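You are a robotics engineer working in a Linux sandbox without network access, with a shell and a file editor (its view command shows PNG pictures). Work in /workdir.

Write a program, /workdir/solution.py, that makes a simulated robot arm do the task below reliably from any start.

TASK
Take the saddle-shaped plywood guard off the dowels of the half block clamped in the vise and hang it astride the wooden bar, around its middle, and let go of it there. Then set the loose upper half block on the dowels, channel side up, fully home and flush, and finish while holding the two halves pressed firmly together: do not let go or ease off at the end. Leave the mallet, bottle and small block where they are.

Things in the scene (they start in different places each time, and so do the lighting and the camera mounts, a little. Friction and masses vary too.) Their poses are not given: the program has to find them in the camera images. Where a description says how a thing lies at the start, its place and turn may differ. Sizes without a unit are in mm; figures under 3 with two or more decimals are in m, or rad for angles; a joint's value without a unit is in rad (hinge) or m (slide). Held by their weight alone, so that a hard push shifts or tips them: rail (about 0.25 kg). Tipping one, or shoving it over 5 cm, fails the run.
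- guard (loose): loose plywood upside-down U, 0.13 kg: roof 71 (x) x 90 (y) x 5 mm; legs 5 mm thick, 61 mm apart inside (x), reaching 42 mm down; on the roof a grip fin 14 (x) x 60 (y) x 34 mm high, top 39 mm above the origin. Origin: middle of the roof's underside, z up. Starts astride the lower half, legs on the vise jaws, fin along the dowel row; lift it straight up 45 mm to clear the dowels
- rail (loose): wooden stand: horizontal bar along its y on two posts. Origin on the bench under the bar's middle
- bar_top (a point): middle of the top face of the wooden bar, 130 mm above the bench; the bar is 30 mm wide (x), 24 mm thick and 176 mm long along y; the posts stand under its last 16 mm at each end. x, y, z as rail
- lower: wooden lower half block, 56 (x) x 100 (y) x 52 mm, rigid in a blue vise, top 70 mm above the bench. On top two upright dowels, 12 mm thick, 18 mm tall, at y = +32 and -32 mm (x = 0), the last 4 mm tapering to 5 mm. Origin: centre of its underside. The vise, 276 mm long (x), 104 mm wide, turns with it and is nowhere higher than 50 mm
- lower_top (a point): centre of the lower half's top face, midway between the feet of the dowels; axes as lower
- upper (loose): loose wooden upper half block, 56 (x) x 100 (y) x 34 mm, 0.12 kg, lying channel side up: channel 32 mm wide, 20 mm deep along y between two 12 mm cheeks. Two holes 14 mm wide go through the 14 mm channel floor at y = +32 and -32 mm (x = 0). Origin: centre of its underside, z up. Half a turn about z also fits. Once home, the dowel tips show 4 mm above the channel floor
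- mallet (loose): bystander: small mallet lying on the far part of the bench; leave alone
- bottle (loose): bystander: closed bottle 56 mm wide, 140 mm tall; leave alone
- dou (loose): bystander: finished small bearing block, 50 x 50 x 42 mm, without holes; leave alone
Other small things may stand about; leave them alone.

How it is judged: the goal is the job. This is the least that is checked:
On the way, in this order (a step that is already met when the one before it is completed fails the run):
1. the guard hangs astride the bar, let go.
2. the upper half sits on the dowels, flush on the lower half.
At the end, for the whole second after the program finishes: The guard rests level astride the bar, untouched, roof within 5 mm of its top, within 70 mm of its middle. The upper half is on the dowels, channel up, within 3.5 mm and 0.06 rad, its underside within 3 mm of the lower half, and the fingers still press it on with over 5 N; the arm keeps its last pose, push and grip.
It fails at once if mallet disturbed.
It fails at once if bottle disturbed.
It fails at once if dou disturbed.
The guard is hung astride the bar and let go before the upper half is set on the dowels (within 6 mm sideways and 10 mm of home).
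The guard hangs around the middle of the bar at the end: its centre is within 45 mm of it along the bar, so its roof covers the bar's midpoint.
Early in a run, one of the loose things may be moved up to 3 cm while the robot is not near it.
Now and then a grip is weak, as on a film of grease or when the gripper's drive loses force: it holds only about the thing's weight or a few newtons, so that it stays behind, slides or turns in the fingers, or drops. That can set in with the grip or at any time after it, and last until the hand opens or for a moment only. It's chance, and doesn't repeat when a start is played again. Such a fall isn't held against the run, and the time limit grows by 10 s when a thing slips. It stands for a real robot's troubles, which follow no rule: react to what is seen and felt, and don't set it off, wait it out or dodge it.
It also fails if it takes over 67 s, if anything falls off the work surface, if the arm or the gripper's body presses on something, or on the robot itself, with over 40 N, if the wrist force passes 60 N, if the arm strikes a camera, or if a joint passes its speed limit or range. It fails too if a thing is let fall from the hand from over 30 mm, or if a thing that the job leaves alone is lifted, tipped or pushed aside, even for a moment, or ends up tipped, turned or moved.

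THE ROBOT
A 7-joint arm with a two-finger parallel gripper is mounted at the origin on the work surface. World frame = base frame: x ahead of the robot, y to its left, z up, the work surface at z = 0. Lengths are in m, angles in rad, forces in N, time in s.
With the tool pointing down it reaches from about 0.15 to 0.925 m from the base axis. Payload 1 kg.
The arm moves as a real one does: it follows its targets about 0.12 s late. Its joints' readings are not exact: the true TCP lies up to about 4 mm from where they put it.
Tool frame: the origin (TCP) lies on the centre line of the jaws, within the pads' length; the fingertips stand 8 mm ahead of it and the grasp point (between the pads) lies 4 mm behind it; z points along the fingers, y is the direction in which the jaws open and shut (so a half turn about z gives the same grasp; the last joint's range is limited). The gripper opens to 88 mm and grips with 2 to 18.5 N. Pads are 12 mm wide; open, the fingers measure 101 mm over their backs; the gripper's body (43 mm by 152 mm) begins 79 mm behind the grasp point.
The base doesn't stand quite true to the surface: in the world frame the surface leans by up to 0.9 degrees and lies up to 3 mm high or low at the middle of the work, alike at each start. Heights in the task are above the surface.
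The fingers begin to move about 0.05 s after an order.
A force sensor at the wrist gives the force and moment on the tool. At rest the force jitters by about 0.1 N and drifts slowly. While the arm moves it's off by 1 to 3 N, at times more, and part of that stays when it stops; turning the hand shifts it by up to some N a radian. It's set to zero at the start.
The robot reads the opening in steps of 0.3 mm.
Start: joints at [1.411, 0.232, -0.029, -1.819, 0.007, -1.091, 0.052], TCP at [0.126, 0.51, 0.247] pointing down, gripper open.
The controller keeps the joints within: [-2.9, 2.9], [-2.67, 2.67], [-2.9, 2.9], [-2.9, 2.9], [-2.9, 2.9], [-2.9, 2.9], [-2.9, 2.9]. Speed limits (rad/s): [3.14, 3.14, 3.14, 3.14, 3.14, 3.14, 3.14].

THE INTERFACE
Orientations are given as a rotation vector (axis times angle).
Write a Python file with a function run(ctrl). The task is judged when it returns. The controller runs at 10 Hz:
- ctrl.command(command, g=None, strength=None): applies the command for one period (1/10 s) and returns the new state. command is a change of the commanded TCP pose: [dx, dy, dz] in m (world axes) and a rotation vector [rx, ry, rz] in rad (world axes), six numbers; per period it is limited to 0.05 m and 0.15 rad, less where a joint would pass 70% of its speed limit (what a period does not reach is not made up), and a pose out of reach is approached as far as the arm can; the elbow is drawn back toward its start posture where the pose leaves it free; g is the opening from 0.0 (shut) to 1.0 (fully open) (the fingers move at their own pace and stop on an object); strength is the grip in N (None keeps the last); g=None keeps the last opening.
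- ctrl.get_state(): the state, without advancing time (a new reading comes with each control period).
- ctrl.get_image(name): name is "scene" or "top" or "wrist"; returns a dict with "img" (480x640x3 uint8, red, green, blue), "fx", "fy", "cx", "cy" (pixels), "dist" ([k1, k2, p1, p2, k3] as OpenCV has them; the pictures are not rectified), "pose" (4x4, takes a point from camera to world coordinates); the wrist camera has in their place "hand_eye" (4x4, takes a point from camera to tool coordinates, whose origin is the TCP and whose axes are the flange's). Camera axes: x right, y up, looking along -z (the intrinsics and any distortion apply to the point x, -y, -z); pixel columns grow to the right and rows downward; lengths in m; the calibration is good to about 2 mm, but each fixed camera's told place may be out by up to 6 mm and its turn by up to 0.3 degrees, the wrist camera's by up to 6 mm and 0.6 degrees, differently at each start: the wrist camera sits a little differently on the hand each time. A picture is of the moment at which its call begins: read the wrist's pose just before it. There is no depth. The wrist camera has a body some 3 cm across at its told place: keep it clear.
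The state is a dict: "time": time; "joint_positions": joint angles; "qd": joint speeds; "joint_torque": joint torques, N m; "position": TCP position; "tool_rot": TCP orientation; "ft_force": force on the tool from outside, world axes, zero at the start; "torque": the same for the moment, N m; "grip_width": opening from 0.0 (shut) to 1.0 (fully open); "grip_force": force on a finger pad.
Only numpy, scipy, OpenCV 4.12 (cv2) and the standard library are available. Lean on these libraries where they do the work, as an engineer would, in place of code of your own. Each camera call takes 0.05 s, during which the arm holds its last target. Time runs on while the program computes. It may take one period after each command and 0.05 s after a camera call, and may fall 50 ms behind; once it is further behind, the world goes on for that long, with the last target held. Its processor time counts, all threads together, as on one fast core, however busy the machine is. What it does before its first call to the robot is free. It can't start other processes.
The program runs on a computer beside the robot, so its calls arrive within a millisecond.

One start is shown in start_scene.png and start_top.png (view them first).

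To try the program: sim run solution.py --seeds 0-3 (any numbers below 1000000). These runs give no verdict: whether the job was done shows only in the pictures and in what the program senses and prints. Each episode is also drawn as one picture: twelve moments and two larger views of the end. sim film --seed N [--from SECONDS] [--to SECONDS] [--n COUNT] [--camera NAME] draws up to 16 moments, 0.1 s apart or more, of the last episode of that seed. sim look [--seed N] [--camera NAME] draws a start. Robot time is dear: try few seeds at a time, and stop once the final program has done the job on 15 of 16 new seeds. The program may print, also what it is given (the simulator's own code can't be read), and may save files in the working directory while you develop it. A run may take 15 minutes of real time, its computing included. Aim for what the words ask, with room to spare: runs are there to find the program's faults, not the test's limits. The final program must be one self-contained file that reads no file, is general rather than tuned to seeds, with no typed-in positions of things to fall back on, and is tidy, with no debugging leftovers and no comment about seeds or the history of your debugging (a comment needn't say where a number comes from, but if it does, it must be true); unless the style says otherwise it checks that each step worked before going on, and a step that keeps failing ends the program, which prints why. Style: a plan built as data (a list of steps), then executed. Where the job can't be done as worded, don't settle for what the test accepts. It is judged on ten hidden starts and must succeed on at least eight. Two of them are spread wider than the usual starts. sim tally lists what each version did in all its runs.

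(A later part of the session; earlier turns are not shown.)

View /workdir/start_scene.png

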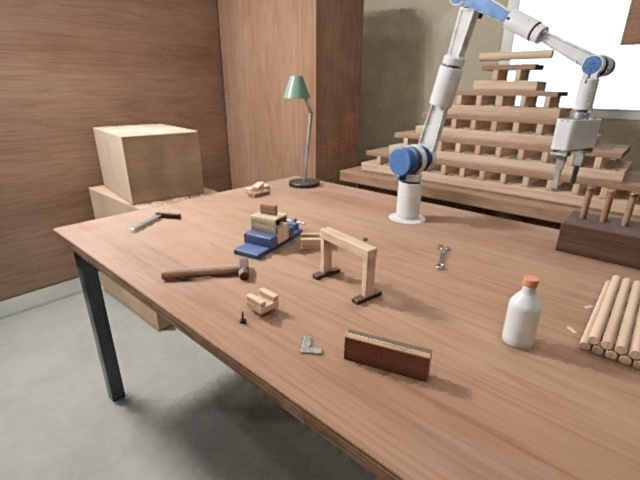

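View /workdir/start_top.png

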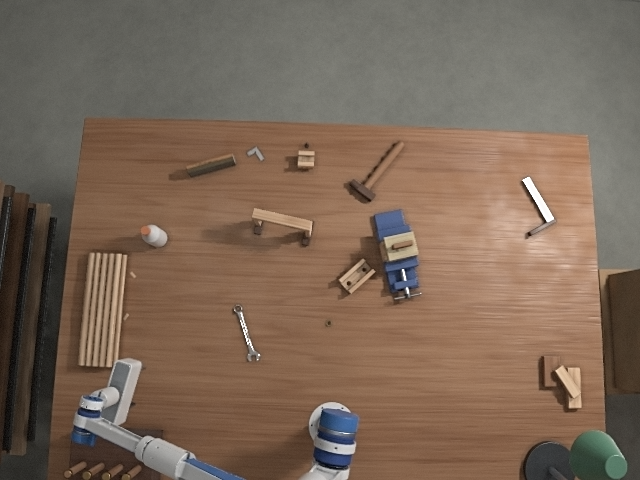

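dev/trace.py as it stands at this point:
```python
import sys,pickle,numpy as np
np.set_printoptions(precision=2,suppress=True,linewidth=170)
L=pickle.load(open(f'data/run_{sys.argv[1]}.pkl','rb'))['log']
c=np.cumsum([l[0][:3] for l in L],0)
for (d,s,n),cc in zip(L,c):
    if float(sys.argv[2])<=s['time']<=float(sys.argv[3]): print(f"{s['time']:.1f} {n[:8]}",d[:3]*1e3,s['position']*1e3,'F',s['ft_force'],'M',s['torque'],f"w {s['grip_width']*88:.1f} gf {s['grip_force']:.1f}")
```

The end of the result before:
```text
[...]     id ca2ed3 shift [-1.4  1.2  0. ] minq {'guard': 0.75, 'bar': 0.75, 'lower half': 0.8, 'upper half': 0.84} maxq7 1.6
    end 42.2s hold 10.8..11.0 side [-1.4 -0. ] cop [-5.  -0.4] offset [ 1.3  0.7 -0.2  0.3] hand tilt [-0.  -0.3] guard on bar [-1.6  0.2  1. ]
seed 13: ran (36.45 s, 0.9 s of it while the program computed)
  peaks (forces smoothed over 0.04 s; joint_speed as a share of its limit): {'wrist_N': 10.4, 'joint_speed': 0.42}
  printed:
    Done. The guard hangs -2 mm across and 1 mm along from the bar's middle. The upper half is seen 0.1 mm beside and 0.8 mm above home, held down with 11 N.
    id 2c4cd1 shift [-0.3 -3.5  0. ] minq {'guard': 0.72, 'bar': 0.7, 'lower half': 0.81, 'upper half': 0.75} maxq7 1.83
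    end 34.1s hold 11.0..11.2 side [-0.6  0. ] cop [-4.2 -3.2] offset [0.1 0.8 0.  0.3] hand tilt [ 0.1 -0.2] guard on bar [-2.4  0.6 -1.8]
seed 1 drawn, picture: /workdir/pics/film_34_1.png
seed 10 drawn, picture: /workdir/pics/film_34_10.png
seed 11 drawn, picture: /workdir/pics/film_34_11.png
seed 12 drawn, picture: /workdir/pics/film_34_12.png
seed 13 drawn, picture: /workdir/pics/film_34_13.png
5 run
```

```bash
cd /workdir; python3 dev/trace.py ca2ed3 32.6 36.2; echo; python3 dev/trace.py 20c83b 8 10.2
```

View /workdir/pics/film_34_12.png

```bash
cd /workdir; cat solution.py; awk 'length>120' solution.py
```

```text
32.7 seat the [ 0.   0.  -1.2] [625.63 180.49 103.51] F [ 0.15 -0.19 -0.75] M [-0.05 -0.08 -0.01] w 55.9 gf 18.5
32.8 seat the [ 0.    0.   -1.17] [625.6  180.46 102.28] F [ 0.08 -0.31 -1.04] M [-0.08 -0.12 -0.02] w 55.9 gf 18.5
32.9 seat the [ 0.   0.  -1.2] [625.49 180.32 101.  ] F [ 0.54 -0.25 -0.75] M [-0.07 -0.16 -0.04] w 55.9 gf 18.5
33.0 seat the [ 0.01 -0.01 -1.17] [625.46 180.28  99.81] F [ 0.5  -0.44 -0.74] M [-0.09 -0.21 -0.04] w 55.9 gf 18.5
33.1 seat the [ 0.02 -0.01 -1.16] [625.43 180.25  98.61] F [ 0.79 -0.67 -0.44] M [-0.08 -0.25 -0.03] w 55.9 gf 18.5
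33.2 seat the [ 0.06 -0.05 -1.11] [625.43 180.23  97.43] F [ 1.42 -0.57 -0.9 ] M [-0.1  -0.27 -0.04] w 55.9 gf 18.5
33.3 seat the [ 0.14 -0.06 -1.19] [625.42 180.21  96.26] F [ 1.11 -0.56 -0.3 ] M [-0.11 -0.29 -0.05] w 55.9 gf 18.5
33.4 seat the [ 0.1  -0.05 -1.09] [625.4  180.17  95.14] F [ 0.61 -0.56  1.84] M [-0.09 -0.14 -0.03] w 55.9 gf 18.5
33.5 seat the [ 0.04 -0.03 -0.72] [625.52 180.27  94.64] F [ 0.44 -0.5   2.88] M [-0.08 -0.07 -0.01] w 55.9 gf 18.5
33.6 press th [ 0.02 -0.02 -0.54] [625.56 180.58  93.58] F [ 0.74 -0.34  2.65] M [-0.04 -0.08 -0.02] w 55.9 gf 18.5
33.7 press th [ 0.05 -0.02 -0.56] [625.55 180.63  92.89] F [0.82 0.13 2.72] M [-0.   -0.13 -0.02] w 55.9 gf 18.5
33.8 press th [ 0.05  0.   -0.56] [625.53 180.55  92.14] F [ 1.52 -0.17  2.82] M [ 0.01 -0.2  -0.02] w 55.9 gf 18.5
33.9 press th [ 0.16 -0.03 -0.55] [625.49 180.39  91.4 ] F [1.72 0.01 3.08] M [ 0.   -0.22 -0.02] w 55.9 gf 18.5
34.0 press th [ 0.19 -0.01 -0.53] [625.43 180.15  90.65] F [ 1.96 -0.21  2.81] M [ 0.01 -0.3  -0.02] w 55.9 gf 18.5
34.1 press th [ 0.22 -0.03 -0.55] [625.42 180.01  90.  ] F [1.84 0.18 2.91] M [-0.01 -0.21 -0.03] w 55.9 gf 18.5
34.3 press th [0. 0. 0.] [625.44 179.96  89.31] F [ 0.99 -0.24  3.02] M [-0.02 -0.14 -0.01] w 55.9 gf 18.5
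34.4 press th [0. 0. 0.] [625.45 179.96  89.28] F [ 0.8  -0.08  2.88] M [-0.04 -0.09 -0.01] w 55.9 gf 18.5
34.5 press th [0. 0. 0.] [625.45 179.95  89.27] F [ 0.53 -0.31  2.89] M [-0.05 -0.06 -0.01] w 55.9 gf 18.5
34.6 press th [-0.37 -0.13  0.06] [625.44 179.96  89.28] F [ 0.69 -0.25  2.41] M [-0.04 -0.11 -0.  ] w 55.9 gf 18.5
34.7 press th [0. 0. 0.] [625.03 180.17  89.03] F [-0.26  0.21  0.33] M [-0.01  0.01  0.01] w 59.9 gf 0.0
34.8 press th [0. 0. 0.] [624.86 180.49  88.78] F [-0.13  0.05  0.2 ] M [0. 0. 0.] w 76.2 gf 0.0
34.9 press th [0. 0. 0.] [624.8  180.28  88.81] F [ 0.05 -0.1  -0.03] M [0.   0.   0.01] w 86.5 gf 0.0
35.0 press th [0. 0. 0.] [624.76 180.03  88.85] F [-0.3  -0.08  0.31] M [0.01 0.01 0.01] w 87.8 gf 0.0
35.1 press th [0. 0. 0.] [624.74 179.89  88.91] F [-0.06  0.09  0.11] M [0.01 0.01 0.  ] w 88.1 gf 0.0
35.2 press th [0. 0. 0.] [625.04 179.9   89.19] F [-0.2   0.04  0.13] M [ 0.   -0.    0.01] w 88.1 gf 0.0
35.3 press th [0. 0. 0.] [625.27 179.92  89.4 ] F [-0.21 -0.17  0.02] M [ 0.02 -0.01 -0.01] w 88.1 gf 0.0
35.4 press th [0.   0.   5.17] [625.18 179.88  89.71] F [-0.33 -0.23 -0.1 ] M [ 0.   -0.01 -0.  ] w 88.1 gf 0.0
35.5 press th [ 0.    0.   13.85] [624.54 179.69  93.66] F [-0.16  0.06 -0.22] M [ 0.01 -0.01  0.  ] w 88.1 gf 0.0
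35.6 press th [ 0.    0.   20.06] [624.76 179.73 106.47] F [-0.23  1.17 -0.61] M [-0.   -0.02  0.  ] w 88.1 gf 0.0
35.7 press th [ 0.    0.   23.78] [625.39 179.9  126.15] F [-0.86 -0.18 -0.02] M [ 0.01 -0.02  0.  ] w 88.1 gf 0.0
35.8 press th [ 0.    0.   25.02] [625.71 179.96 149.31] F [-0.76 -1.2  -0.21] M [ 0.01 -0.01  0.  ] w 88.1 gf 0.0
35.9 press th [ 0.    0.   23.78] [625.93 179.97 173.94] F [ 0.77  1.08 -0.72] M [-0.   -0.01 -0.  ] w 88.1 gf 0.0
36.0 press th [ 0.    0.   20.06] [626.13 179.94 197.74] F [-0.14  0.47 -1.28] M [-0.   -0.01 -0.01] w 88.1 gf 0.0
36.1 press th [ 0.    0.   13.85] [626.27 179.91 218.19] F [-0.5   0.41  0.4 ] M [ 0.01 -0.01  0.01] w 88.1 gf 0.0
36.2 press th [0.   0.   5.17] [626.37 179.89 232.72] F [0.34 0.54 0.04] M [ 0.   -0.02  0.  ] w 88.1 gf 0.0

8.1 lift the [0.   0.   9.13] [437.21 215.7  136.03] F [ 0.01  0.22 -0.94] M [ 0.01  0.03 -0.02] w 13.6 gf 10.3
8.2 lift the [0.   0.   8.68] [437.94 216.1  145.61] F [-0.63  0.43  0.53] M [ 0.01  0.   -0.  ] w 5.3 gf 0.0
8.3 lift the [0.39 0.26 0.56] [438.44 216.45 153.64] F [-0.24  0.    0.59] M [0.01 0.   0.01] w 4.0 gf 0.0
8.4 lift the [0.   0.   2.59] [438.35 216.21 156.36] F [0.   0.18 0.  ] M [0.01 0.01 0.01] w 5.0 gf 0.0
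8.5 lift the [0.   0.   4.81] [437.83 215.95 158.42] F [ 0.11 -0.24  0.01] M [-0.   -0.    0.01] w 5.3 gf 0.0
8.6 lift the [0.   0.   2.59] [437.95 216.11 162.29] F [-0.29 -0.24  0.16] M [0. 0. 0.] w 5.3 gf 0.0
8.7 lift the [0. 0. 0.] [438.21 216.28 165.25] F [-0.32 -0.15 -0.11] M [ 0.01 -0.01 -0.  ] w 9.3 gf 0.0
8.8 lift the [0. 0. 0.] [438.11 216.21 165.94] F [-0.1  -0.16 -0.17] M [ 0.01  0.01 -0.01] w 25.6 gf 0.0
8.9 lift the [0. 0. 0.] [438.01 216.13 165.94] F [-0.27 -0.07 -0.01] M [ 0.   -0.02 -0.02] w 43.9 gf 0.0
9.0 lift the [0. 0. 0.] [438.   216.11 165.94] F [-0.08 -0.03 -0.11] M [ 0.01 -0.01 -0.  ] w 62.5 gf 0.0
9.1 lift the [0. 0. 0.] [438.01 216.11 165.94] F [-0.16 -0.1   0.07] M [ 0.01 -0.   -0.  ] w 81.1 gf 0.0
9.2 lift the [0. 0. 0.] [438.01 216.09 165.94] F [-0.02 -0.34 -0.02] M [-0.01 -0.   -0.  ] w 87.1 gf 0.0
9.3 lift the [0. 0. 0.] [438.02 216.08 165.95] F [-0.07 -0.04 -0.04] M [ 0.01  0.01 -0.02] w 87.8 gf 0.0
9.4 lift the [0. 0. 0.] [438.03 216.07 165.95] F [-0.09 -0.2  -0.09] M [ 0.01 -0.01  0.  ] w 88.1 gf 0.0
9.5 lift the [0.   0.   4.12] [437.75 215.9  166.42] F [-0.22 -0.61 -0.65] M [ 0.01  0.   -0.02] w 88.1 gf 0.0
9.6 lift the [ 0.    0.   10.63] [437.51 215.73 170.36] F [-0.3  -0.09 -0.64] M [ 0.    0.01 -0.01] w 88.1 gf 0.0
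9.7 lift the [ 0.    0.   14.53] [437.74 215.77 179.97] F [-0.11  0.69 -0.34] M [-0. -0.  0.] w 88.1 gf 0.0
9.8 lift the [ 0.    0.   15.83] [438.2  215.89 193.89] F [-0.29 -0.78 -0.08] M [0.01 0.01 0.  ] w 88.1 gf 0.0
9.9 lift the [ 0.    0.   14.53] [438.53 215.91 209.29] F [-0.73 -0.27 -0.26] M [ 0.01 -0.   -0.01] w 88.1 gf 0.0
10.0 lift the [ 0.    0.   10.63] [438.79 215.87 223.73] F [-0.32  0.12 -0.4 ] M [-0.01 -0.   -0.01] w 88.1 gf 0.0
10.1 lift the [0.   0.   4.12] [438.94 215.82 234.47] F [-0.54 -0.78  0.28] M [ 0.   -0.   -0.01] w 88.1 gf 0.0
10.2 lift the [0. 0. 0.] [438.76 215.65 239.43] F [-0.33 -0.22  0.13] M [-0.   -0.01  0.01] w 88.1 gf 0.0
```

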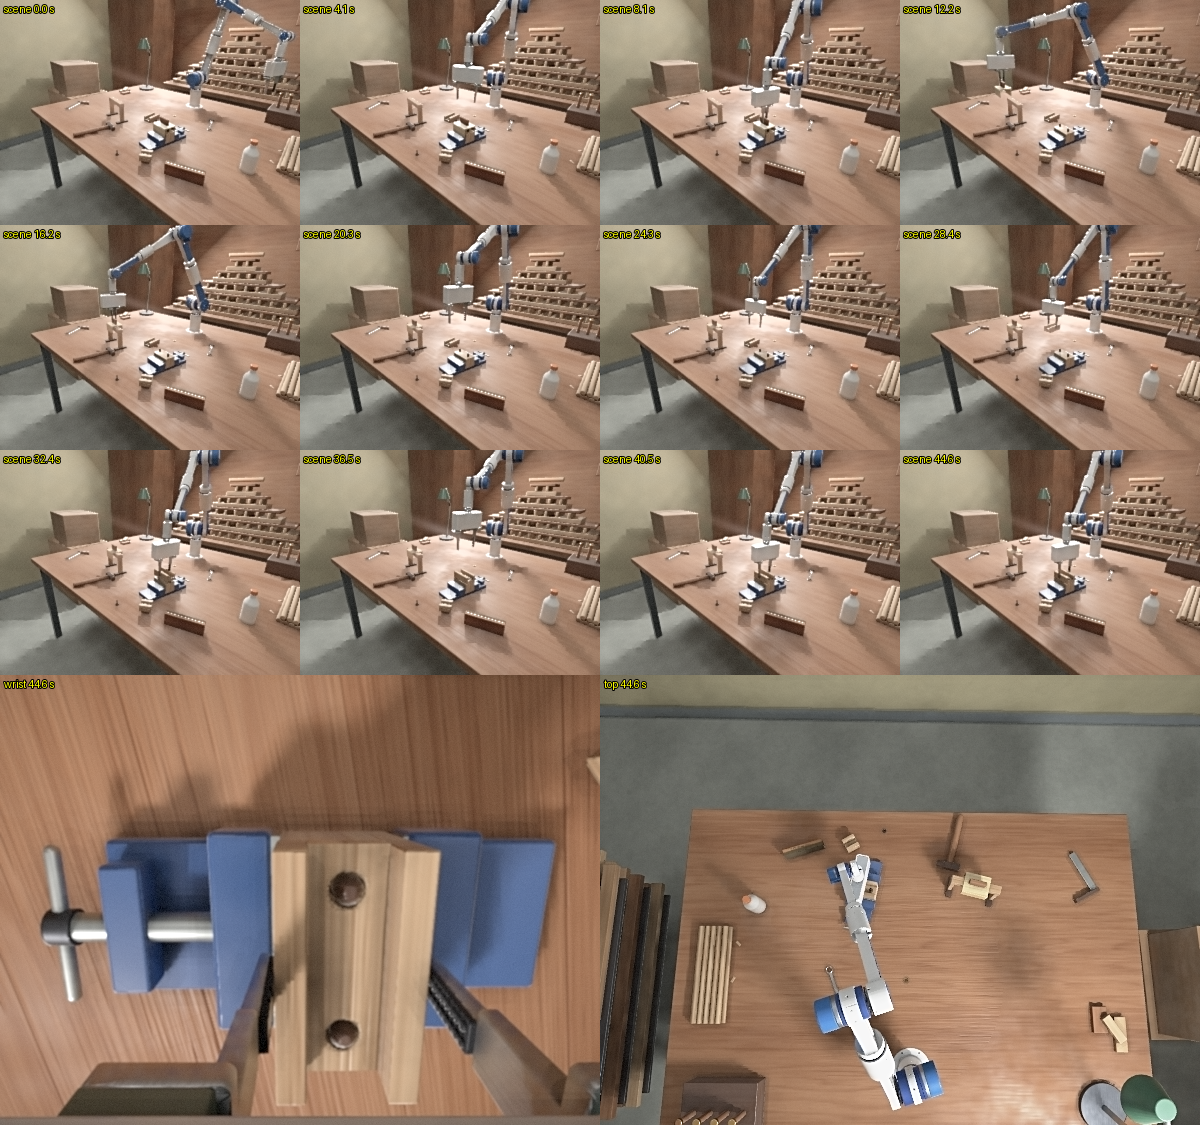

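```text
"""Hang the guard on the bar, then set the upper half on the dowels and press it home.

The top camera finds things roughly, the wrist camera fits their edges exactly, and the wrist force
ends every approach. The job is the list PLAN at the end of the file.
Poses are 4x4 matrices in metres; shapes are written in millimetres.
"""
from collections import Counter
from dataclasses import dataclass
from itertools import product
from typing import Callable, Optional

import cv2
import numpy as np
from scipy.optimize import least_squares
from scipy.spatial.distance import cdist
from scipy.spatial.transform import Rotation

MM = 1e-3
PERIOD = 0.1
FULL_OPENING = 0.088
GRIP_FORCE = 18.5
PRESS_FORCE = 12.0
TRAVEL_HEIGHT = 0.24      # the fingers, and whatever hangs from them, clear everything on the bench
REACH_LIMIT = 0.82        # from the base axis, short of where the arm is stretched out
TURN_LIMIT = 2.55         # hand's turn from the radial direction that the last joint allows
SENSOR_HEIGHT = 0.2       # of the force sensor over the underside of the gripped upper half
WORK_CENTRE, WORK_REACH = np.array([0.53, 0.0]), np.array([0.3, 0.53])   # the part of the bench that is searched
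CAMERA_OVERHEAD = (-0.042, 0.02, 0)   # shift of the hand that brings its camera over what was under the TCP
MAX_FAILURES = 3          # of any one step

# How far a fit may move a pose along and about the thing's own axes.
RESTING = (0.01, 0.01, 0.01, 0.004, 0.004, 0.1)
LEVEL_KNOWN = (0.01, 0.01, 0.001, 0.001, 0.001, 0.1)
ASKEW = (0.01, 0.01, 0.02, 0.2, 0.2, 0.1)
GRIPPED = (0.002, 0.002, 0.002, 0.02, 0.001, 0.02)
TURNED_IN_GRIP = (0.005, 0.01, 0.01, 0.1, 0.001, 0.02)


class Failed(Exception):
    """A step did not do what it should."""


# ---------------------------------------------------------------- poses

def frame(xyz=(0, 0, 0), rotvec=(0, 0, 0)):
    pose = np.eye(4)
    pose[:3, :3] = Rotation.from_rotvec(rotvec).as_matrix()
    pose[:3, 3] = xyz
    return pose


def upright(x, y, z, yaw):
    return frame((x, y, z), (0, 0, yaw))


FLIP = frame(rotvec=(np.pi, 0, 0))
HALF_TURN = upright(0, 0, 0, np.pi)
inv = np.linalg.inv


def apply(pose, points):
    return points @ pose[:3, :3].T + pose[:3, 3]


def rotvec_of(pose):
    return Rotation.from_matrix(pose[:3, :3]).as_rotvec()


def yaw_of(pose):
    return np.arctan2(pose[1, 0], pose[0, 0])


def tilt_of(pose):
    return np.arccos(min(1.0, abs(pose[2, 2])))


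def wrap(angle, period=2 * np.pi):
    return (angle + period / 2) % period - period / 2


def raised(pose, dz):
    return frame((0, 0, dz)) @ pose


def at_height(pose, z):
    return raised(pose, z - pose[2, 3])


def bearing(pose):
    return np.arctan2(pose[1, 3], pose[0, 3])


def wrist_turn(tool):
    """Turn of the hand from the radial direction: the last joint's angle, near enough."""
    return wrap(yaw_of(tool) - bearing(tool))


def hand_over(pose, height):
    """The two tool poses at `height` on a thing's z axis whose jaws close along its x."""
    return [pose @ upright(0, 0, height, yaw) @ FLIP for yaw in (np.pi / 2, -np.pi / 2)]


# ---------------------------------------------------------------- shapes

class Shape:
    """A union of boxes (x0, x1, y0, y1, z0, z1), with points sampled along its outer edges
    between the two `heights` and round the rims of upright holes (x, y, z, radius)."""

    def __init__(self, boxes, holes=(), heights=(-np.inf, np.inf)):
        boxes = np.reshape(boxes, (-1, 3, 2)) * MM
        self.low, self.high = boxes[..., 0], boxes[..., 1]
        samples = []    # point, direction of the edge, normals of its two faces
        for box, axis in product(boxes, range(3)):
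            others = [(axis + 1) % 3, (axis + 2) % 3]
            along, (u, v) = np.eye(3)[axis], np.eye(3)[others]
            start, stop = box[axis] + (2 * MM, -2 * MM)
            run = np.linspace(start, stop, min(20, 1 + int((stop - start) / (1.5 * MM))))[:, None] * along
            for (a, sign_u), (b, sign_v) in product(*(zip(ends, (-1, 1)) for ends in box[others])):
                line = run + a * u + b * v
                solid = sum(self.distance(line + 0.1 * MM * (i * u + j * v)) == 0
                            for i, j in product((1, -1), repeat=2))
                line = line[(solid == 1) & (line[:, 2] > heights[0] * MM) & (line[:, 2] < heights[1] * MM)]
                samples += [(point, along, sign_u * u, sign_v * v) for point in line]
        for (*centre, radius), t in product(holes, np.linspace(0, 2 * np.pi, 20, endpoint=False)):
            out, up = np.array([np.cos(t), np.sin(t), 0]), np.array([0, 0, 1])
            samples.append(((centre + radius * out) * MM, np.cross(up, out), up, -out))
        self.points, self.tangents, *self.normals = np.swapaxes(samples, 0, 1)

    def distance(self, points):
        outside = np.maximum(self.low - points[:, None], points[:, None] - self.high).clip(min=0)
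        return np.linalg.norm(outside, axis=2).min(axis=1)

    def hides(self, pose, eye, points, margin):
        """Which of the world points this shape, grown by `margin`, hides from `eye`."""
        eye = apply(inv(pose), eye)
        ray = (apply(inv(pose), points) - eye)[:, None] + 1e-12
        a, b = (self.low - margin - eye) / ray, (self.high + margin - eye) / ray
        enter, leave = np.minimum(a, b).max(axis=2), np.maximum(a, b).min(axis=2)
        return ((enter < leave) & (enter < 1) & (leave > 0)).any(axis=1)


def hand_shape(opening):
    """What the wrist camera sees of the hand, in the tool frame: the fingers, their carriages and the body."""
    y = opening / MM / 2
    side = [(-6, 6, y, y + 7, -45, 8), (-8, 8, y, y + 14, -72, -45), (-12, 12, y - 2, y + 45, -90, -72),
            (-22, 22, 0, 76, -150, -90)]
    return Shape(side + [(x0, x1, -y1, -y0, z0, z1) for x0, x1, y0, y1, z0, z1 in side])


def cues(*pairs):
    """Pairs (brighter patch, darker patch), each patch (x, y, z, size x, size y), mirrored in x and y."""
    return sorted({tuple((sx * x, sy * y, *rest) for x, y, *rest in pair)
                   for pair in pairs for sx, sy in product((1, -1), repeat=2)})


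@dataclass(frozen=True, eq=False)
class Thing:
    name: str
    shape: Shape
    cues: list
    levels: tuple             # heights at which its origin can rest, the one at the start first
    look_height: float        # of the TCP over its origin, for a picture
    grip_height: float = 0.0  # of the TCP over its origin
    grip_width: float = 0.0
    slack: tuple = RESTING
    good_fit: float = 0.55    # share of its edges that a picture must confirm


BAR_HEIGHT = 0.130
LOWER_HEIGHT = 0.070
DOWEL_HEIGHT = 0.018

GUARD = Thing(
    "guard",
    Shape([(-35.5, 35.5, -45, 45, 0, 5), (-7, 7, -30, 30, 5, 39),
           (-35.5, -30.5, -45, 45, -42, 0), (30.5, 35.5, -45, 45, -42, 0)], heights=(-1, 6)),
    cues(((29, 22, 5, 8, 40), (42, 22, 5, 8, 40)), ((20, 39, 5, 24, 8), (20, 51, 5, 24, 8)),
         ((25, 15, 5, 12, 30), (0, 15, 39, 9, 26))),
    levels=(0.092, 0.042, BAR_HEIGHT), look_height=0.125, grip_height=0.020, grip_width=0.014)
UPPER = Thing(    # drawn a little small, for its edges are chamfered
    "upper half",
    Shape([(-27.7, 27.7, -49.7, 49.7, 0, 14),
           (-27.7, -16.3, -49.7, 49.7, 14, 33.7), (16.3, 27.7, -49.7, 49.7, 14, 33.7)],
          holes=[(0, 32, 14, 7), (0, -32, 14, 7)], heights=(1, 35)),
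    cues(((22, 24, 34, 8, 44), (33, 24, 34, 6, 44)), ((22, 44, 34, 8, 8), (22, 56, 34, 8, 6)),
         ((0, 14, 14, 14, 14), (0, 32, 14, 7, 7)), ((22, 32, 34, 8, 14), (0, 32, 14, 7, 7))),
    levels=(0.0, 0.04, LOWER_HEIGHT), look_height=0.12, grip_height=0.017, grip_width=0.056)
BAR = Thing(      # origin: middle of its top face; drawn a little small, for its edges are rounded
    "bar",
    Shape([(-14.5, 14.5, -87.5, 87.5, -23.5, -0.5)]),
    cues(((8, 22, 0, 10, 44), (21, 22, 0, 8, 44)), ((8, 66, 0, 10, 40), (21, 66, 0, 8, 40)),
         ((0, 80, 0, 24, 10), (0, 94, 0, 24, 8)), ((0, 60, 0, 24, 40), (38, 80, -120, 16, 12))),
    levels=(BAR_HEIGHT,), look_height=0.11, slack=LEVEL_KNOWN, good_fit=0.4)
LOWER = Thing(    # origin: middle of its top face
    "lower half",
    Shape([(-28, 28, -50, 50, -52, 0)], heights=(-18, 1)),
    cues(((21, 24, 0, 10, 44), (36, 24, 0, 10, 44)), ((17, 45, 0, 16, 6), (17, 56, 0, 16, 6))),
    levels=(LOWER_HEIGHT,), look_height=0.095, slack=LEVEL_KNOWN)

STAND = Shape([(-15, 15, -88, 88, -130, 0), (-36, 36, -45, 45, -42, 5), (-7, 7, -30, 30, 5, 39)])   # with the guard
HAND_OUTLINE = Shape([(-22, 22, -76, 76, -150, -83), (50, 85, -37, -2, -157, -122)]).points   # body and camera


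# ---------------------------------------------------------------- vision

class View:
    """An undistorted picture with its camera's pose, and the shapes that may block the view."""

    def __init__(self, shot, camera, blockers=()):
        self.matrix = np.array([[shot["fx"], 0, shot["cx"]], [0, shot["fy"], shot["cy"]], [0, 0, 1]])
        image = cv2.undistort(shot["img"], self.matrix, np.asarray(shot["dist"], float))
        self.image = cv2.GaussianBlur(image.astype(np.float32), (0, 0), 0.7) + 12
        camera = camera @ FLIP
        self.eye = camera[:3, 3]
        self.projection = self.matrix @ inv(camera)[:3]
        self.blockers = list(blockers)

    def project(self, points):
        pixels = apply(self.projection, points)
        return pixels[:, :2] / pixels[:, 2:]

    def plan_view(self, image, corner, size, cell, z):
        """The image as seen on the level plane at z, on a grid with x along its rows."""
        grid = np.array([[cell, 0, corner[0]], [0, cell, corner[1]], [0, 0, z], [0, 0, 1]])
        return cv2.warpPerspective(image, self.projection @ grid, size, flags=cv2.INTER_LINEAR | cv2.WARP_INVERSE_MAP,
                                   borderMode=cv2.BORDER_REPLICATE)

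    def white_and_blue(self, cell=4 * MM):
        """Places (x, y) about the work area that hold something broad and white (the bottle) or blue (the vise)."""
        reach = WORK_REACH + (0, 0.1)
        plan = self.plan_view(self.image, WORK_CENTRE - reach, (2 * reach / cell).astype(int), cell, z=0.06)
        blueness = plan[..., 2] / plan[..., 0]
        masks = (blueness > 1.3 * np.median(blueness)) & (blueness < 1.1), blueness > 1.15
        masks = [cv2.morphologyEx(mask.astype(np.uint8), cv2.MORPH_OPEN, np.ones((7, 7))) for mask in masks]
        return [WORK_CENTRE - reach + cell * np.argwhere(mask.T) for mask in masks]

    def search(self, thing, centre, reach, levels, yaws, cell):
        """Upright poses within `reach` of `centre` that the thing's cues suggest, as (score, pose), best first."""
        found = [hit for level in levels for hit in self.search_level(thing, centre, reach, level, yaws, cell)]
        return sorted(found, key=lambda hit: -hit[0])

    def search_level(self, thing, centre, reach, level, yaws, cell):
        pad = int(0.11 / cell)
        cols, rows = (2 * np.broadcast_to(reach, 2) / cell).astype(int) + 1
        corner = np.asarray(centre) - reach
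        blur = 0.4 * cell * self.matrix[0, 0] / (self.eye[2] - level)
        light = cv2.GaussianBlur(np.log(self.image[..., 1]), (0, 0), max(0.3, blur))
        patches = {patch[2:] for pair in thing.cues for patch in pair}
        planes = {z: self.plan_view(light, corner - pad * cell, (cols + 2 * pad, rows + 2 * pad), cell, level + z * MM)
                  for z in {patch[0] for patch in patches}}
        scale, scores = MM / cell, []
        for yaw in yaws:
            c, s = np.cos(yaw), np.sin(yaw)
            means = {}
            for z, w, h in patches:
                r = int(np.hypot(w, h) * scale / 2) + 1
                v, u = np.mgrid[-r:r + 1, -r:r + 1]
                kernel = (np.clip(w * scale / 2 - abs(c * u + s * v) + 0.5, 0, 1)
                          * np.clip(h * scale / 2 - abs(c * v - s * u) + 0.5, 0, 1))
                means[z, w, h] = cv2.filter2D(planes[z], -1, (kernel / kernel.sum()).astype(np.float32))

            def mean(x, y, *patch):
                i, j = pad + round((s * x + c * y) * scale), pad + round((c * x - s * y) * scale)
                return means[patch][i:i + rows, j:j + cols]

            scores.append(np.mean([np.tanh(4 * (mean(*a) - mean(*b))) for a, b in thing.cues], axis=0))
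        best, turn = np.max(scores, axis=0), np.argmax(scores, axis=0)
        found = []
        for _ in range(3):
            _, score, _, (j, i) = cv2.minMaxLoc(best)
            found.append((score, upright(*(corner + cell * np.array([j, i])), level, yaws[turn[i, j]])))
            cv2.circle(best, (j, i), 4, -1, cv2.FILLED)
        return found

    def match_edges(self, shape, pose, reach):
        """For each visible edge point of the shape, the picture's edge within `reach` pixels across it.
        Returns the points, the normals in the picture, the pixels found, their weights and which are creases."""
        world = apply(pose, shape.points)
        pixel = self.project(world)
        tangent = self.project(apply(pose, shape.points + MM * shape.tangents)) - pixel
        length = np.linalg.norm(tangent, axis=1)
        centre = np.array(self.image.shape[1::-1]) / 2
        seen = (length > 0.5 * length.max()) & (abs(pixel - centre) < centre - 8).all(axis=1)
        seen &= ~shape.hides(pose, self.eye, world, -0.2 * MM)
        sight = apply(inv(pose), self.eye) - shape.points
        crease = (np.sum(sight * shape.normals, axis=2) > 0).all(axis=0)
        if reach > 3:    # a crease between two lit faces may not show, and would catch on the outline beside it
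            seen &= ~crease
        for other, where in self.blockers:
            seen &= ~other.hides(where, self.eye, world, 2 * MM)
        if seen.sum() < 20:
            return None
        pixel, tangent = pixel[seen], tangent[seen] / length[seen, None]
        normal = tangent[:, ::-1] * (1, -1)
        steps = np.arange(-reach - 1, reach + 1.1, 0.5)
        across = pixel[:, None] + steps[:, None] * normal[:, None]
        profile = np.mean([cv2.remap(self.image, (across + side * tangent[:, None]).astype(np.float32), None,
                                     cv2.INTER_LINEAR, borderMode=cv2.BORDER_REPLICATE)
                           for side in (-2, 0, 2)], axis=0)
        slope = (profile[:, 2:] - profile[:, :-2]) / profile.mean(axis=1, keepdims=True)
        grey = slope.mean(axis=2, keepdims=True)
        strength = np.linalg.norm(grey + 3 * (slope - grey), axis=2)   # colour edges count more than shadows
        before, middle, after, steps = strength[:, :-2], strength[:, 1:-1], strength[:, 2:], steps[2:-2]
        peak = middle * ((middle >= before) & (middle >= after))
        k = np.argmax(np.sqrt(peak) * np.exp(-0.5 * (steps / reach) ** 2), axis=1)
        a, b, c, peak = (values[np.arange(len(k)), k] for values in (before, middle, after, peak))
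        shift = steps[k] + 0.25 * np.clip((c - a) / (2 * b - a - c + 1e-9), -1, 1)
        weight = np.clip((peak - 0.03) / 0.08, 0, 1)
        return shape.points[seen], normal, pixel + shift[:, None] * normal, weight, crease[seen]
< truncated lines 310-561 >
        """Fit the load's pose in the hand; returns whether it has slid or turned since it was last known.
        A small turn cannot be told from the fit's own error, and is not believed."""
        view, tool, before, shape = self.wrist_view(), self.arm.pose, self.held, self.arm.load.shape
        quality, pose = view.fit(shape, tool @ before, GRIPPED, reaches=(5, 3, 2))
        if quality < 0.7:
            guesses = (tool @ frame((0, 0, slide), (0, turn, 0)) @ before
                       for turn in (0, 0.15, -0.15, 0.3, -0.3, 0.5, -0.5) for slide in (0, 0.008, 0.016, -0.008))
            slipped = view.best_fit(shape, guesses, TURNED_IN_GRIP, enough=0.75)
            if slipped[0] > quality + 0.1:
                quality, pose = slipped
        if quality < self.arm.load.good_fit:
            raise Failed(f"the wrist camera does not show how the {self.arm.load.name} sits in the hand")
        self.held = inv(tool) @ pose
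        change = inv(before) @ self.held
        turned = tilt_of(change) > 0.06
        if not turned:
            self.held[:3, :3] = before[:3, :3]
        return turned or np.linalg.norm(change[:3, 3]) > 3.5 * MM

    def refine_bar(self, guard_pose):
        """Improve the bar's pose from straight above, where the guard leaves its ends in view."""
        view = self.wrist_view()
        view.blockers.append((GUARD.shape, guard_pose))
        guesses = [self.poses[BAR] @ frame((x, y, 0)) for y in (0, 0.008, -0.008) for x in (0, 0.006, -0.006)]
        quality, pose = view.best_fit(BAR.shape, guesses, BAR.slack)
        if quality < BAR.good_fit:
            raise Failed("the wrist camera does not show the bar under the guard")
        self.poses[BAR] = pose

    def upper_offset(self):
        """How far the upper half is from home: sideways, upward, in turn and in tilt."""
        offset = inv(self.poses[LOWER]) @ (self.load_pose if self.arm.load else self.poses[UPPER])
        return np.linalg.norm(offset[:2, 3]), offset[2, 3], wrap(yaw_of(offset), np.pi), tilt_of(offset)

    def upper_is_home(self):
        return (np.abs(self.upper_offset()) < (6 * MM, 5 * MM, 0.06, 0.08)).all()

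    # -------- choosing hand poses

    def clearance(self, points):
        """Least distance from the points to the stand and to other tall things."""
        low = points[points[:, 2] < 0.16, :2]
        return min(STAND.distance(apply(inv(self.poses[BAR]), points)).min(),
                   cdist(low, self.tall_spots).min(initial=np.inf))

    def choose(self, options, then=None):
        """The tool pose with room around it that needs least turning, within reach and the last joint's range,
        if it can be over the pose `then` too."""
        def cost(tool):
            turn = wrist_turn(tool)
            beyond = max(0, abs(turn) - TURN_LIMIT) + 2 * max(0, np.linalg.norm(tool[:2, 3]) - REACH_LIMIT)
            turns_later = then is not None and abs(turn + bearing(tool) - bearing(then)) > TURN_LIMIT - 0.3
            cramped = max(0, 0.02 - self.clearance(apply(tool, HAND_OUTLINE)))
            return abs(turn - wrist_turn(self.arm.target)) + 2.5 * turns_later + 100 * beyond + 500 * cramped
        return min(options, key=cost)

    def grip_pose(self, thing):
        """At the thing's middle, or further along it if the hand has too little room there."""
        then = self.poses[BAR] if thing is GUARD else None
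        tools = [self.choose(hand_over(self.poses[thing] @ frame((0, along, 0)), thing.grip_height), then)
                 for along in (0, 0.018, -0.018)]
        return max(tools, key=lambda tool: min(0.012, self.clearance(apply(tool, HAND_OUTLINE))))

    def look_pose(self, thing):
        """With the camera over the thing, so that none of its sides shows, or beside it if a load is in the way."""
        pose = self.poses[thing]
        height = TRAVEL_HEIGHT if thing in self.astray else pose[2, 3] + thing.look_height
        shift = frame((0.012, 0.095, 0) if self.arm.load else CAMERA_OVERHEAD)
        tools = [self.grip_pose(thing)] if thing.grip_width else hand_over(pose, 0)
        return self.choose([upright(*pose[:2, 3], height, yaw_of(tool)) @ FLIP @ shift for tool in tools])

    def place_pose(self, support):
        """Tool pose that puts the load's origin on the support's."""
        return self.choose([self.poses[support] @ turn @ inv(self.held) for turn in (np.eye(4), HALF_TURN)])

    # -------- actions

    def calibrate(self):
        """Look at the guard with the hand at two turns; its apparent shift is the camera's misplacement."""
        last = self.look_pose(GUARD)
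        centre = frame(self.poses[GUARD][:3, 3])
        first = centre @ upright(0, 0, 0, -np.copysign(np.pi / 2, wrist_turn(last))) @ inv(centre) @ last
        places, axes = [], []
        for tool in (first, last):
            self.arm.travel(tool, tool[2, 3])
            places.append(self.measure(GUARD)[:2, 3])
            axes.append(self.arm.pose[:2, :2])
        shift = np.linalg.solve(axes[0] - axes[1], places[1] - places[0])
        if np.linalg.norm(shift) > 12 * MM:
            raise Failed("the two views of the guard disagree")
        self.camera_shift = np.r_[shift, 0]
        self.bench = self.poses[GUARD][2, 3] - GUARD.levels[0]
        self.poses[LOWER] = self.poses[GUARD]
        for thing in (LOWER, BAR, UPPER):
            self.poses[thing] = at_height(self.poses[thing], self.bench + thing.levels[0])

    def locate(self, thing):
        """Measure a thing's pose from close by, and again if it was not where it was expected.
        If it is not seen there at all, ask the top camera first."""
        arm = self.arm
        for attempt in range(2):
            expected, tool = self.poses[thing], self.look_pose(thing)
            if np.linalg.norm(tool[:3, 3] - arm.target[:3, 3]) > 0.012 or abs(wrist_turn(tool) - wrist_turn(arm.target)) > 0.2:
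                arm.travel(tool, TRAVEL_HEIGHT if attempt == 0 else tool[2, 3])
            try:
                pose = self.measure(thing)
            except Failed:
                if thing is not LOWER:
                    self.survey(thing)
                raise
            if np.linalg.norm(pose[:2, 3] - expected[:2, 3]) < 0.025 and thing not in self.astray:
                break
            self.astray.discard(thing)

    def grip(self, thing):
        arm, tool = self.arm, self.grip_pose(thing)
        arm.start_fingers(thing.grip_width + 0.024)
        if abs(wrist_turn(tool) - wrist_turn(arm.target)) > 0.3:
            arm.travel(at_height(tool, TRAVEL_HEIGHT))
        arm.move(tool @ frame((0, 0, -0.045)), settle=False)
        self.astray.add(thing)
        arm.move(tool, speed=0.07, limit=6.0)
        arm.tare()
        arm.set_fingers(0.0)
        if abs(arm.opening - thing.grip_width) > 3 * MM or not arm.grip_is_firm:
            raise Failed(f"the fingers did not close squarely and firmly on the {thing.name}")
        arm.load, self.held = thing, inv(tool) @ self.poses[thing]
        try:
            self.measure_load()
        except Failed:
            self.let_go()
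            raise

    def let_go(self):
        self.poses[self.arm.load], self.arm.load = self.load_pose, None
        self.arm.set_fingers(FULL_OPENING)

    def lift(self, height):
        """Lift the load straight up; if the grip proves weak, put it back for a new one.
        A load that shifts again, yet stays in the hand, is carried as it now sits."""
        arm, start = self.arm, self.load_pose
        arm.move(raised(arm.target, height), speed=0.1)
        slid = self.measure_load()
        if (slid and arm.load not in self.put_back) or not arm.grip_is_firm:
            thing = arm.load
            self.put_back.add(thing)
            arm.move(raised(start @ inv(self.held), 4 * MM), speed=0.08, limit=6.0)
            arm.touch_down(0.01)
            self.let_go()
            raise Failed(f"the grip on the {thing.name} is weak")

    def hang(self):
        arm = self.arm
        self.measure_load()
        arm.travel(raised(self.place_pose(BAR), 0.075), height=arm.target[2, 3] - 0.02)
        self.measure_load()
        self.refine_bar(self.load_pose)
        arm.move(raised(self.place_pose(BAR), 0.009), speed=0.12, limit=4.0)
        if not arm.touch_down(0.025):
            raise Failed("the guard did not meet the bar")
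        self.let_go()

    def check_hung(self):
        self.arm.move(raised(self.arm.target, 0.09))
        self.astray.discard(GUARD)
        try:
            self.refine_bar(self.measure(GUARD))
            offset = inv(self.poses[BAR]) @ self.poses[GUARD]
            if (abs(offset[:3, 3]) > (0.011, 0.025, 0.012)).any() or tilt_of(offset) > 0.06:
                raise Failed("the guard does not hang level at the middle of the bar")
        except Failed:
            self.astray.add(GUARD)
            raise

    def carry_to_dowels(self):
        """Carry the upper half low, so that a fall is short, unless something tall is near its way."""
        goal = raised(self.place_pose(LOWER), DOWEL_HEIGHT + 0.018)
        way = np.linspace(self.load_pose[:3, 3], self.poses[LOWER][:3, 3], 40)
        way[:, 2] = goal[2, 3]
        self.arm.travel(goal, goal[2, 3] if self.clearance(way) > 0.085 else TRAVEL_HEIGHT - 0.02)
        self.measure_load()

    def seat(self):
        """Lower the upper half over the dowels, letting their tapers guide it."""
        arm, goal = self.arm, self.place_pose(LOWER)
        arm.move(raised(goal, DOWEL_HEIGHT + 0.004), speed=0.06, limit=6.0)
        arm.tare()
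        for _ in range(45):
            arm.bear_down(7.0, speed=0.012)
            gap = arm.pose[2, 3] - goal[2, 3]
            if gap < -4 * MM or (gap < 4 * MM and arm.push[2] > 3.0):
                break
        slid = self.measure_load()
        if slid and self.upper_offset()[1] < 0.012:
            self.let_go()
            raise Failed("the upper half slid in the fingers")
        if not self.upper_is_home():
            arm.move(raised(arm.target, 0.06 - self.upper_offset()[1]), speed=0.1)
            self.locate(LOWER)
            raise Failed("the upper half did not go down over the dowels")

    def press(self):
        """Build up the push, tipping the hand until the faces bear evenly, and see that it holds."""
        arm = self.arm
        pivot, floor, steady = self.load_pose[:3, 3], arm.pose[2, 3] - 4 * MM, 0
        for _ in range(40):
            arm.bear_down(PRESS_FORCE, speed=0.008, pivot=pivot)
            even = abs(arm.push[2] - PRESS_FORCE) < 2.0 and np.linalg.norm(arm.tipping_moment) < 0.2
            steady = steady + 1 if even else 0
            if steady == 6 or arm.pose[2, 3] < floor:
                break
        self.measure_load()
        for _ in range(3):
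            arm.step()
        holds = arm.pose[2, 3] > floor and arm.grip_is_firm and arm.push[2] > 0.7 * PRESS_FORCE
        if not (holds and self.upper_is_home()):
            arm.step(arm.pose)
            self.let_go()
            raise Failed("the upper half is not held down firmly")

    def recover(self):
        """After a failure, leave an empty hand open and clear of things."""
        arm = self.arm
        if arm.load_is_lost:
            self.poses[arm.load], arm.load = upright(*self.load_pose[:3, 3], yaw_of(self.load_pose)), None
            arm.step(raised(arm.pose, 0.01), g=arm.state["grip_width"])
            arm.move(raised(arm.target, 0.01), settle=False)
        if arm.load is None:
            arm.set_fingers(FULL_OPENING)
            if arm.target[2, 3] < TRAVEL_HEIGHT:
                arm.move(at_height(arm.target, TRAVEL_HEIGHT))

    def summary(self):
        across, along, _ = (inv(self.poses[BAR]) @ self.poses[GUARD])[:3, 3] / MM
        sideways, gap = np.array(self.upper_offset()[:2]) / MM
        return (f"Done. The guard hangs {across:.0f} mm across and {along:.0f} mm along from the bar's middle. "
                f"The upper half is seen {sideways:.1f} mm beside and {gap:.1f} mm above home, "
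                f"held down with {self.arm.push[2]:.0f} N.")


# ---------------------------------------------------------------- the plan

@dataclass(frozen=True)
class Step:
    name: str
    action: Callable
    arguments: tuple = ()
    unless: Optional[Callable] = None   # the step is left out if this holds
    if_empty: Optional[str] = None      # step to go back to after a failure that leaves the hand empty
    if_loaded: Optional[str] = None     # and after one that leaves it loaded; by default the step itself


PLAN = [
    Step("survey the bench", Job.survey, (GUARD, BAR, UPPER)),
    Step("calibrate the wrist camera", Job.calibrate, if_empty="survey the bench"),
    Step("locate the guard", Job.locate, (GUARD,)),
    Step("grip the guard", Job.grip, (GUARD,), if_empty="locate the guard"),
    Step("lift the guard", Job.lift, (0.055,), if_empty="locate the guard", if_loaded="locate the bar"),
    Step("locate the bar", Job.locate, (BAR,), if_empty="locate the guard"),
    Step("hang the guard", Job.hang, if_empty="locate the guard", if_loaded="locate the bar"),
    Step("check the guard", Job.check_hung, if_empty="locate the guard"),
    Step("locate the lower half", Job.locate, (LOWER,)),
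    Step("locate the upper half", Job.locate, (UPPER,)),
    Step("grip the upper half", Job.grip, (UPPER,), if_empty="locate the upper half"),
    Step("lift the upper half", Job.lift, (0.025,), unless=Job.upper_is_home,
         if_empty="locate the upper half", if_loaded="carry the upper half"),
    Step("carry the upper half", Job.carry_to_dowels, unless=Job.upper_is_home, if_empty="locate the upper half"),
    Step("seat the upper half", Job.seat, unless=Job.upper_is_home,
         if_empty="locate the upper half", if_loaded="carry the upper half"),
    Step("press the halves together", Job.press, if_empty="locate the upper half"),
]


def run(ctrl):
    cv2.setNumThreads(1)
    job, names, failures, index = Job(ctrl), [step.name for step in PLAN], Counter(), 0
    while index < len(PLAN):
        step = PLAN[index]
        try:
            if not (step.unless and step.unless(job)):
                step.action(job, *step.arguments)
            index += 1
        except Failed as failure:
            print(f"Could not {step.name}: {failure}.")
            failures[step.name] += 1
            if failures[step.name] == MAX_FAILURES:
                print(f"Giving up: this step has failed {MAX_FAILURES} times.")
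                return
            try:
                job.recover()
            except Failed as stuck:
                print(f"Giving up: {stuck} while backing away.")
                return
            index = names.index((step.if_loaded if job.arm.load else step.if_empty) or step.name)
    print(job.summary())
            if np.linalg.norm(tool[:3, 3] - arm.target[:3, 3]) > 0.012 or abs(wrist_turn(tool) - wrist_turn(arm.target)) > 0.2:
```

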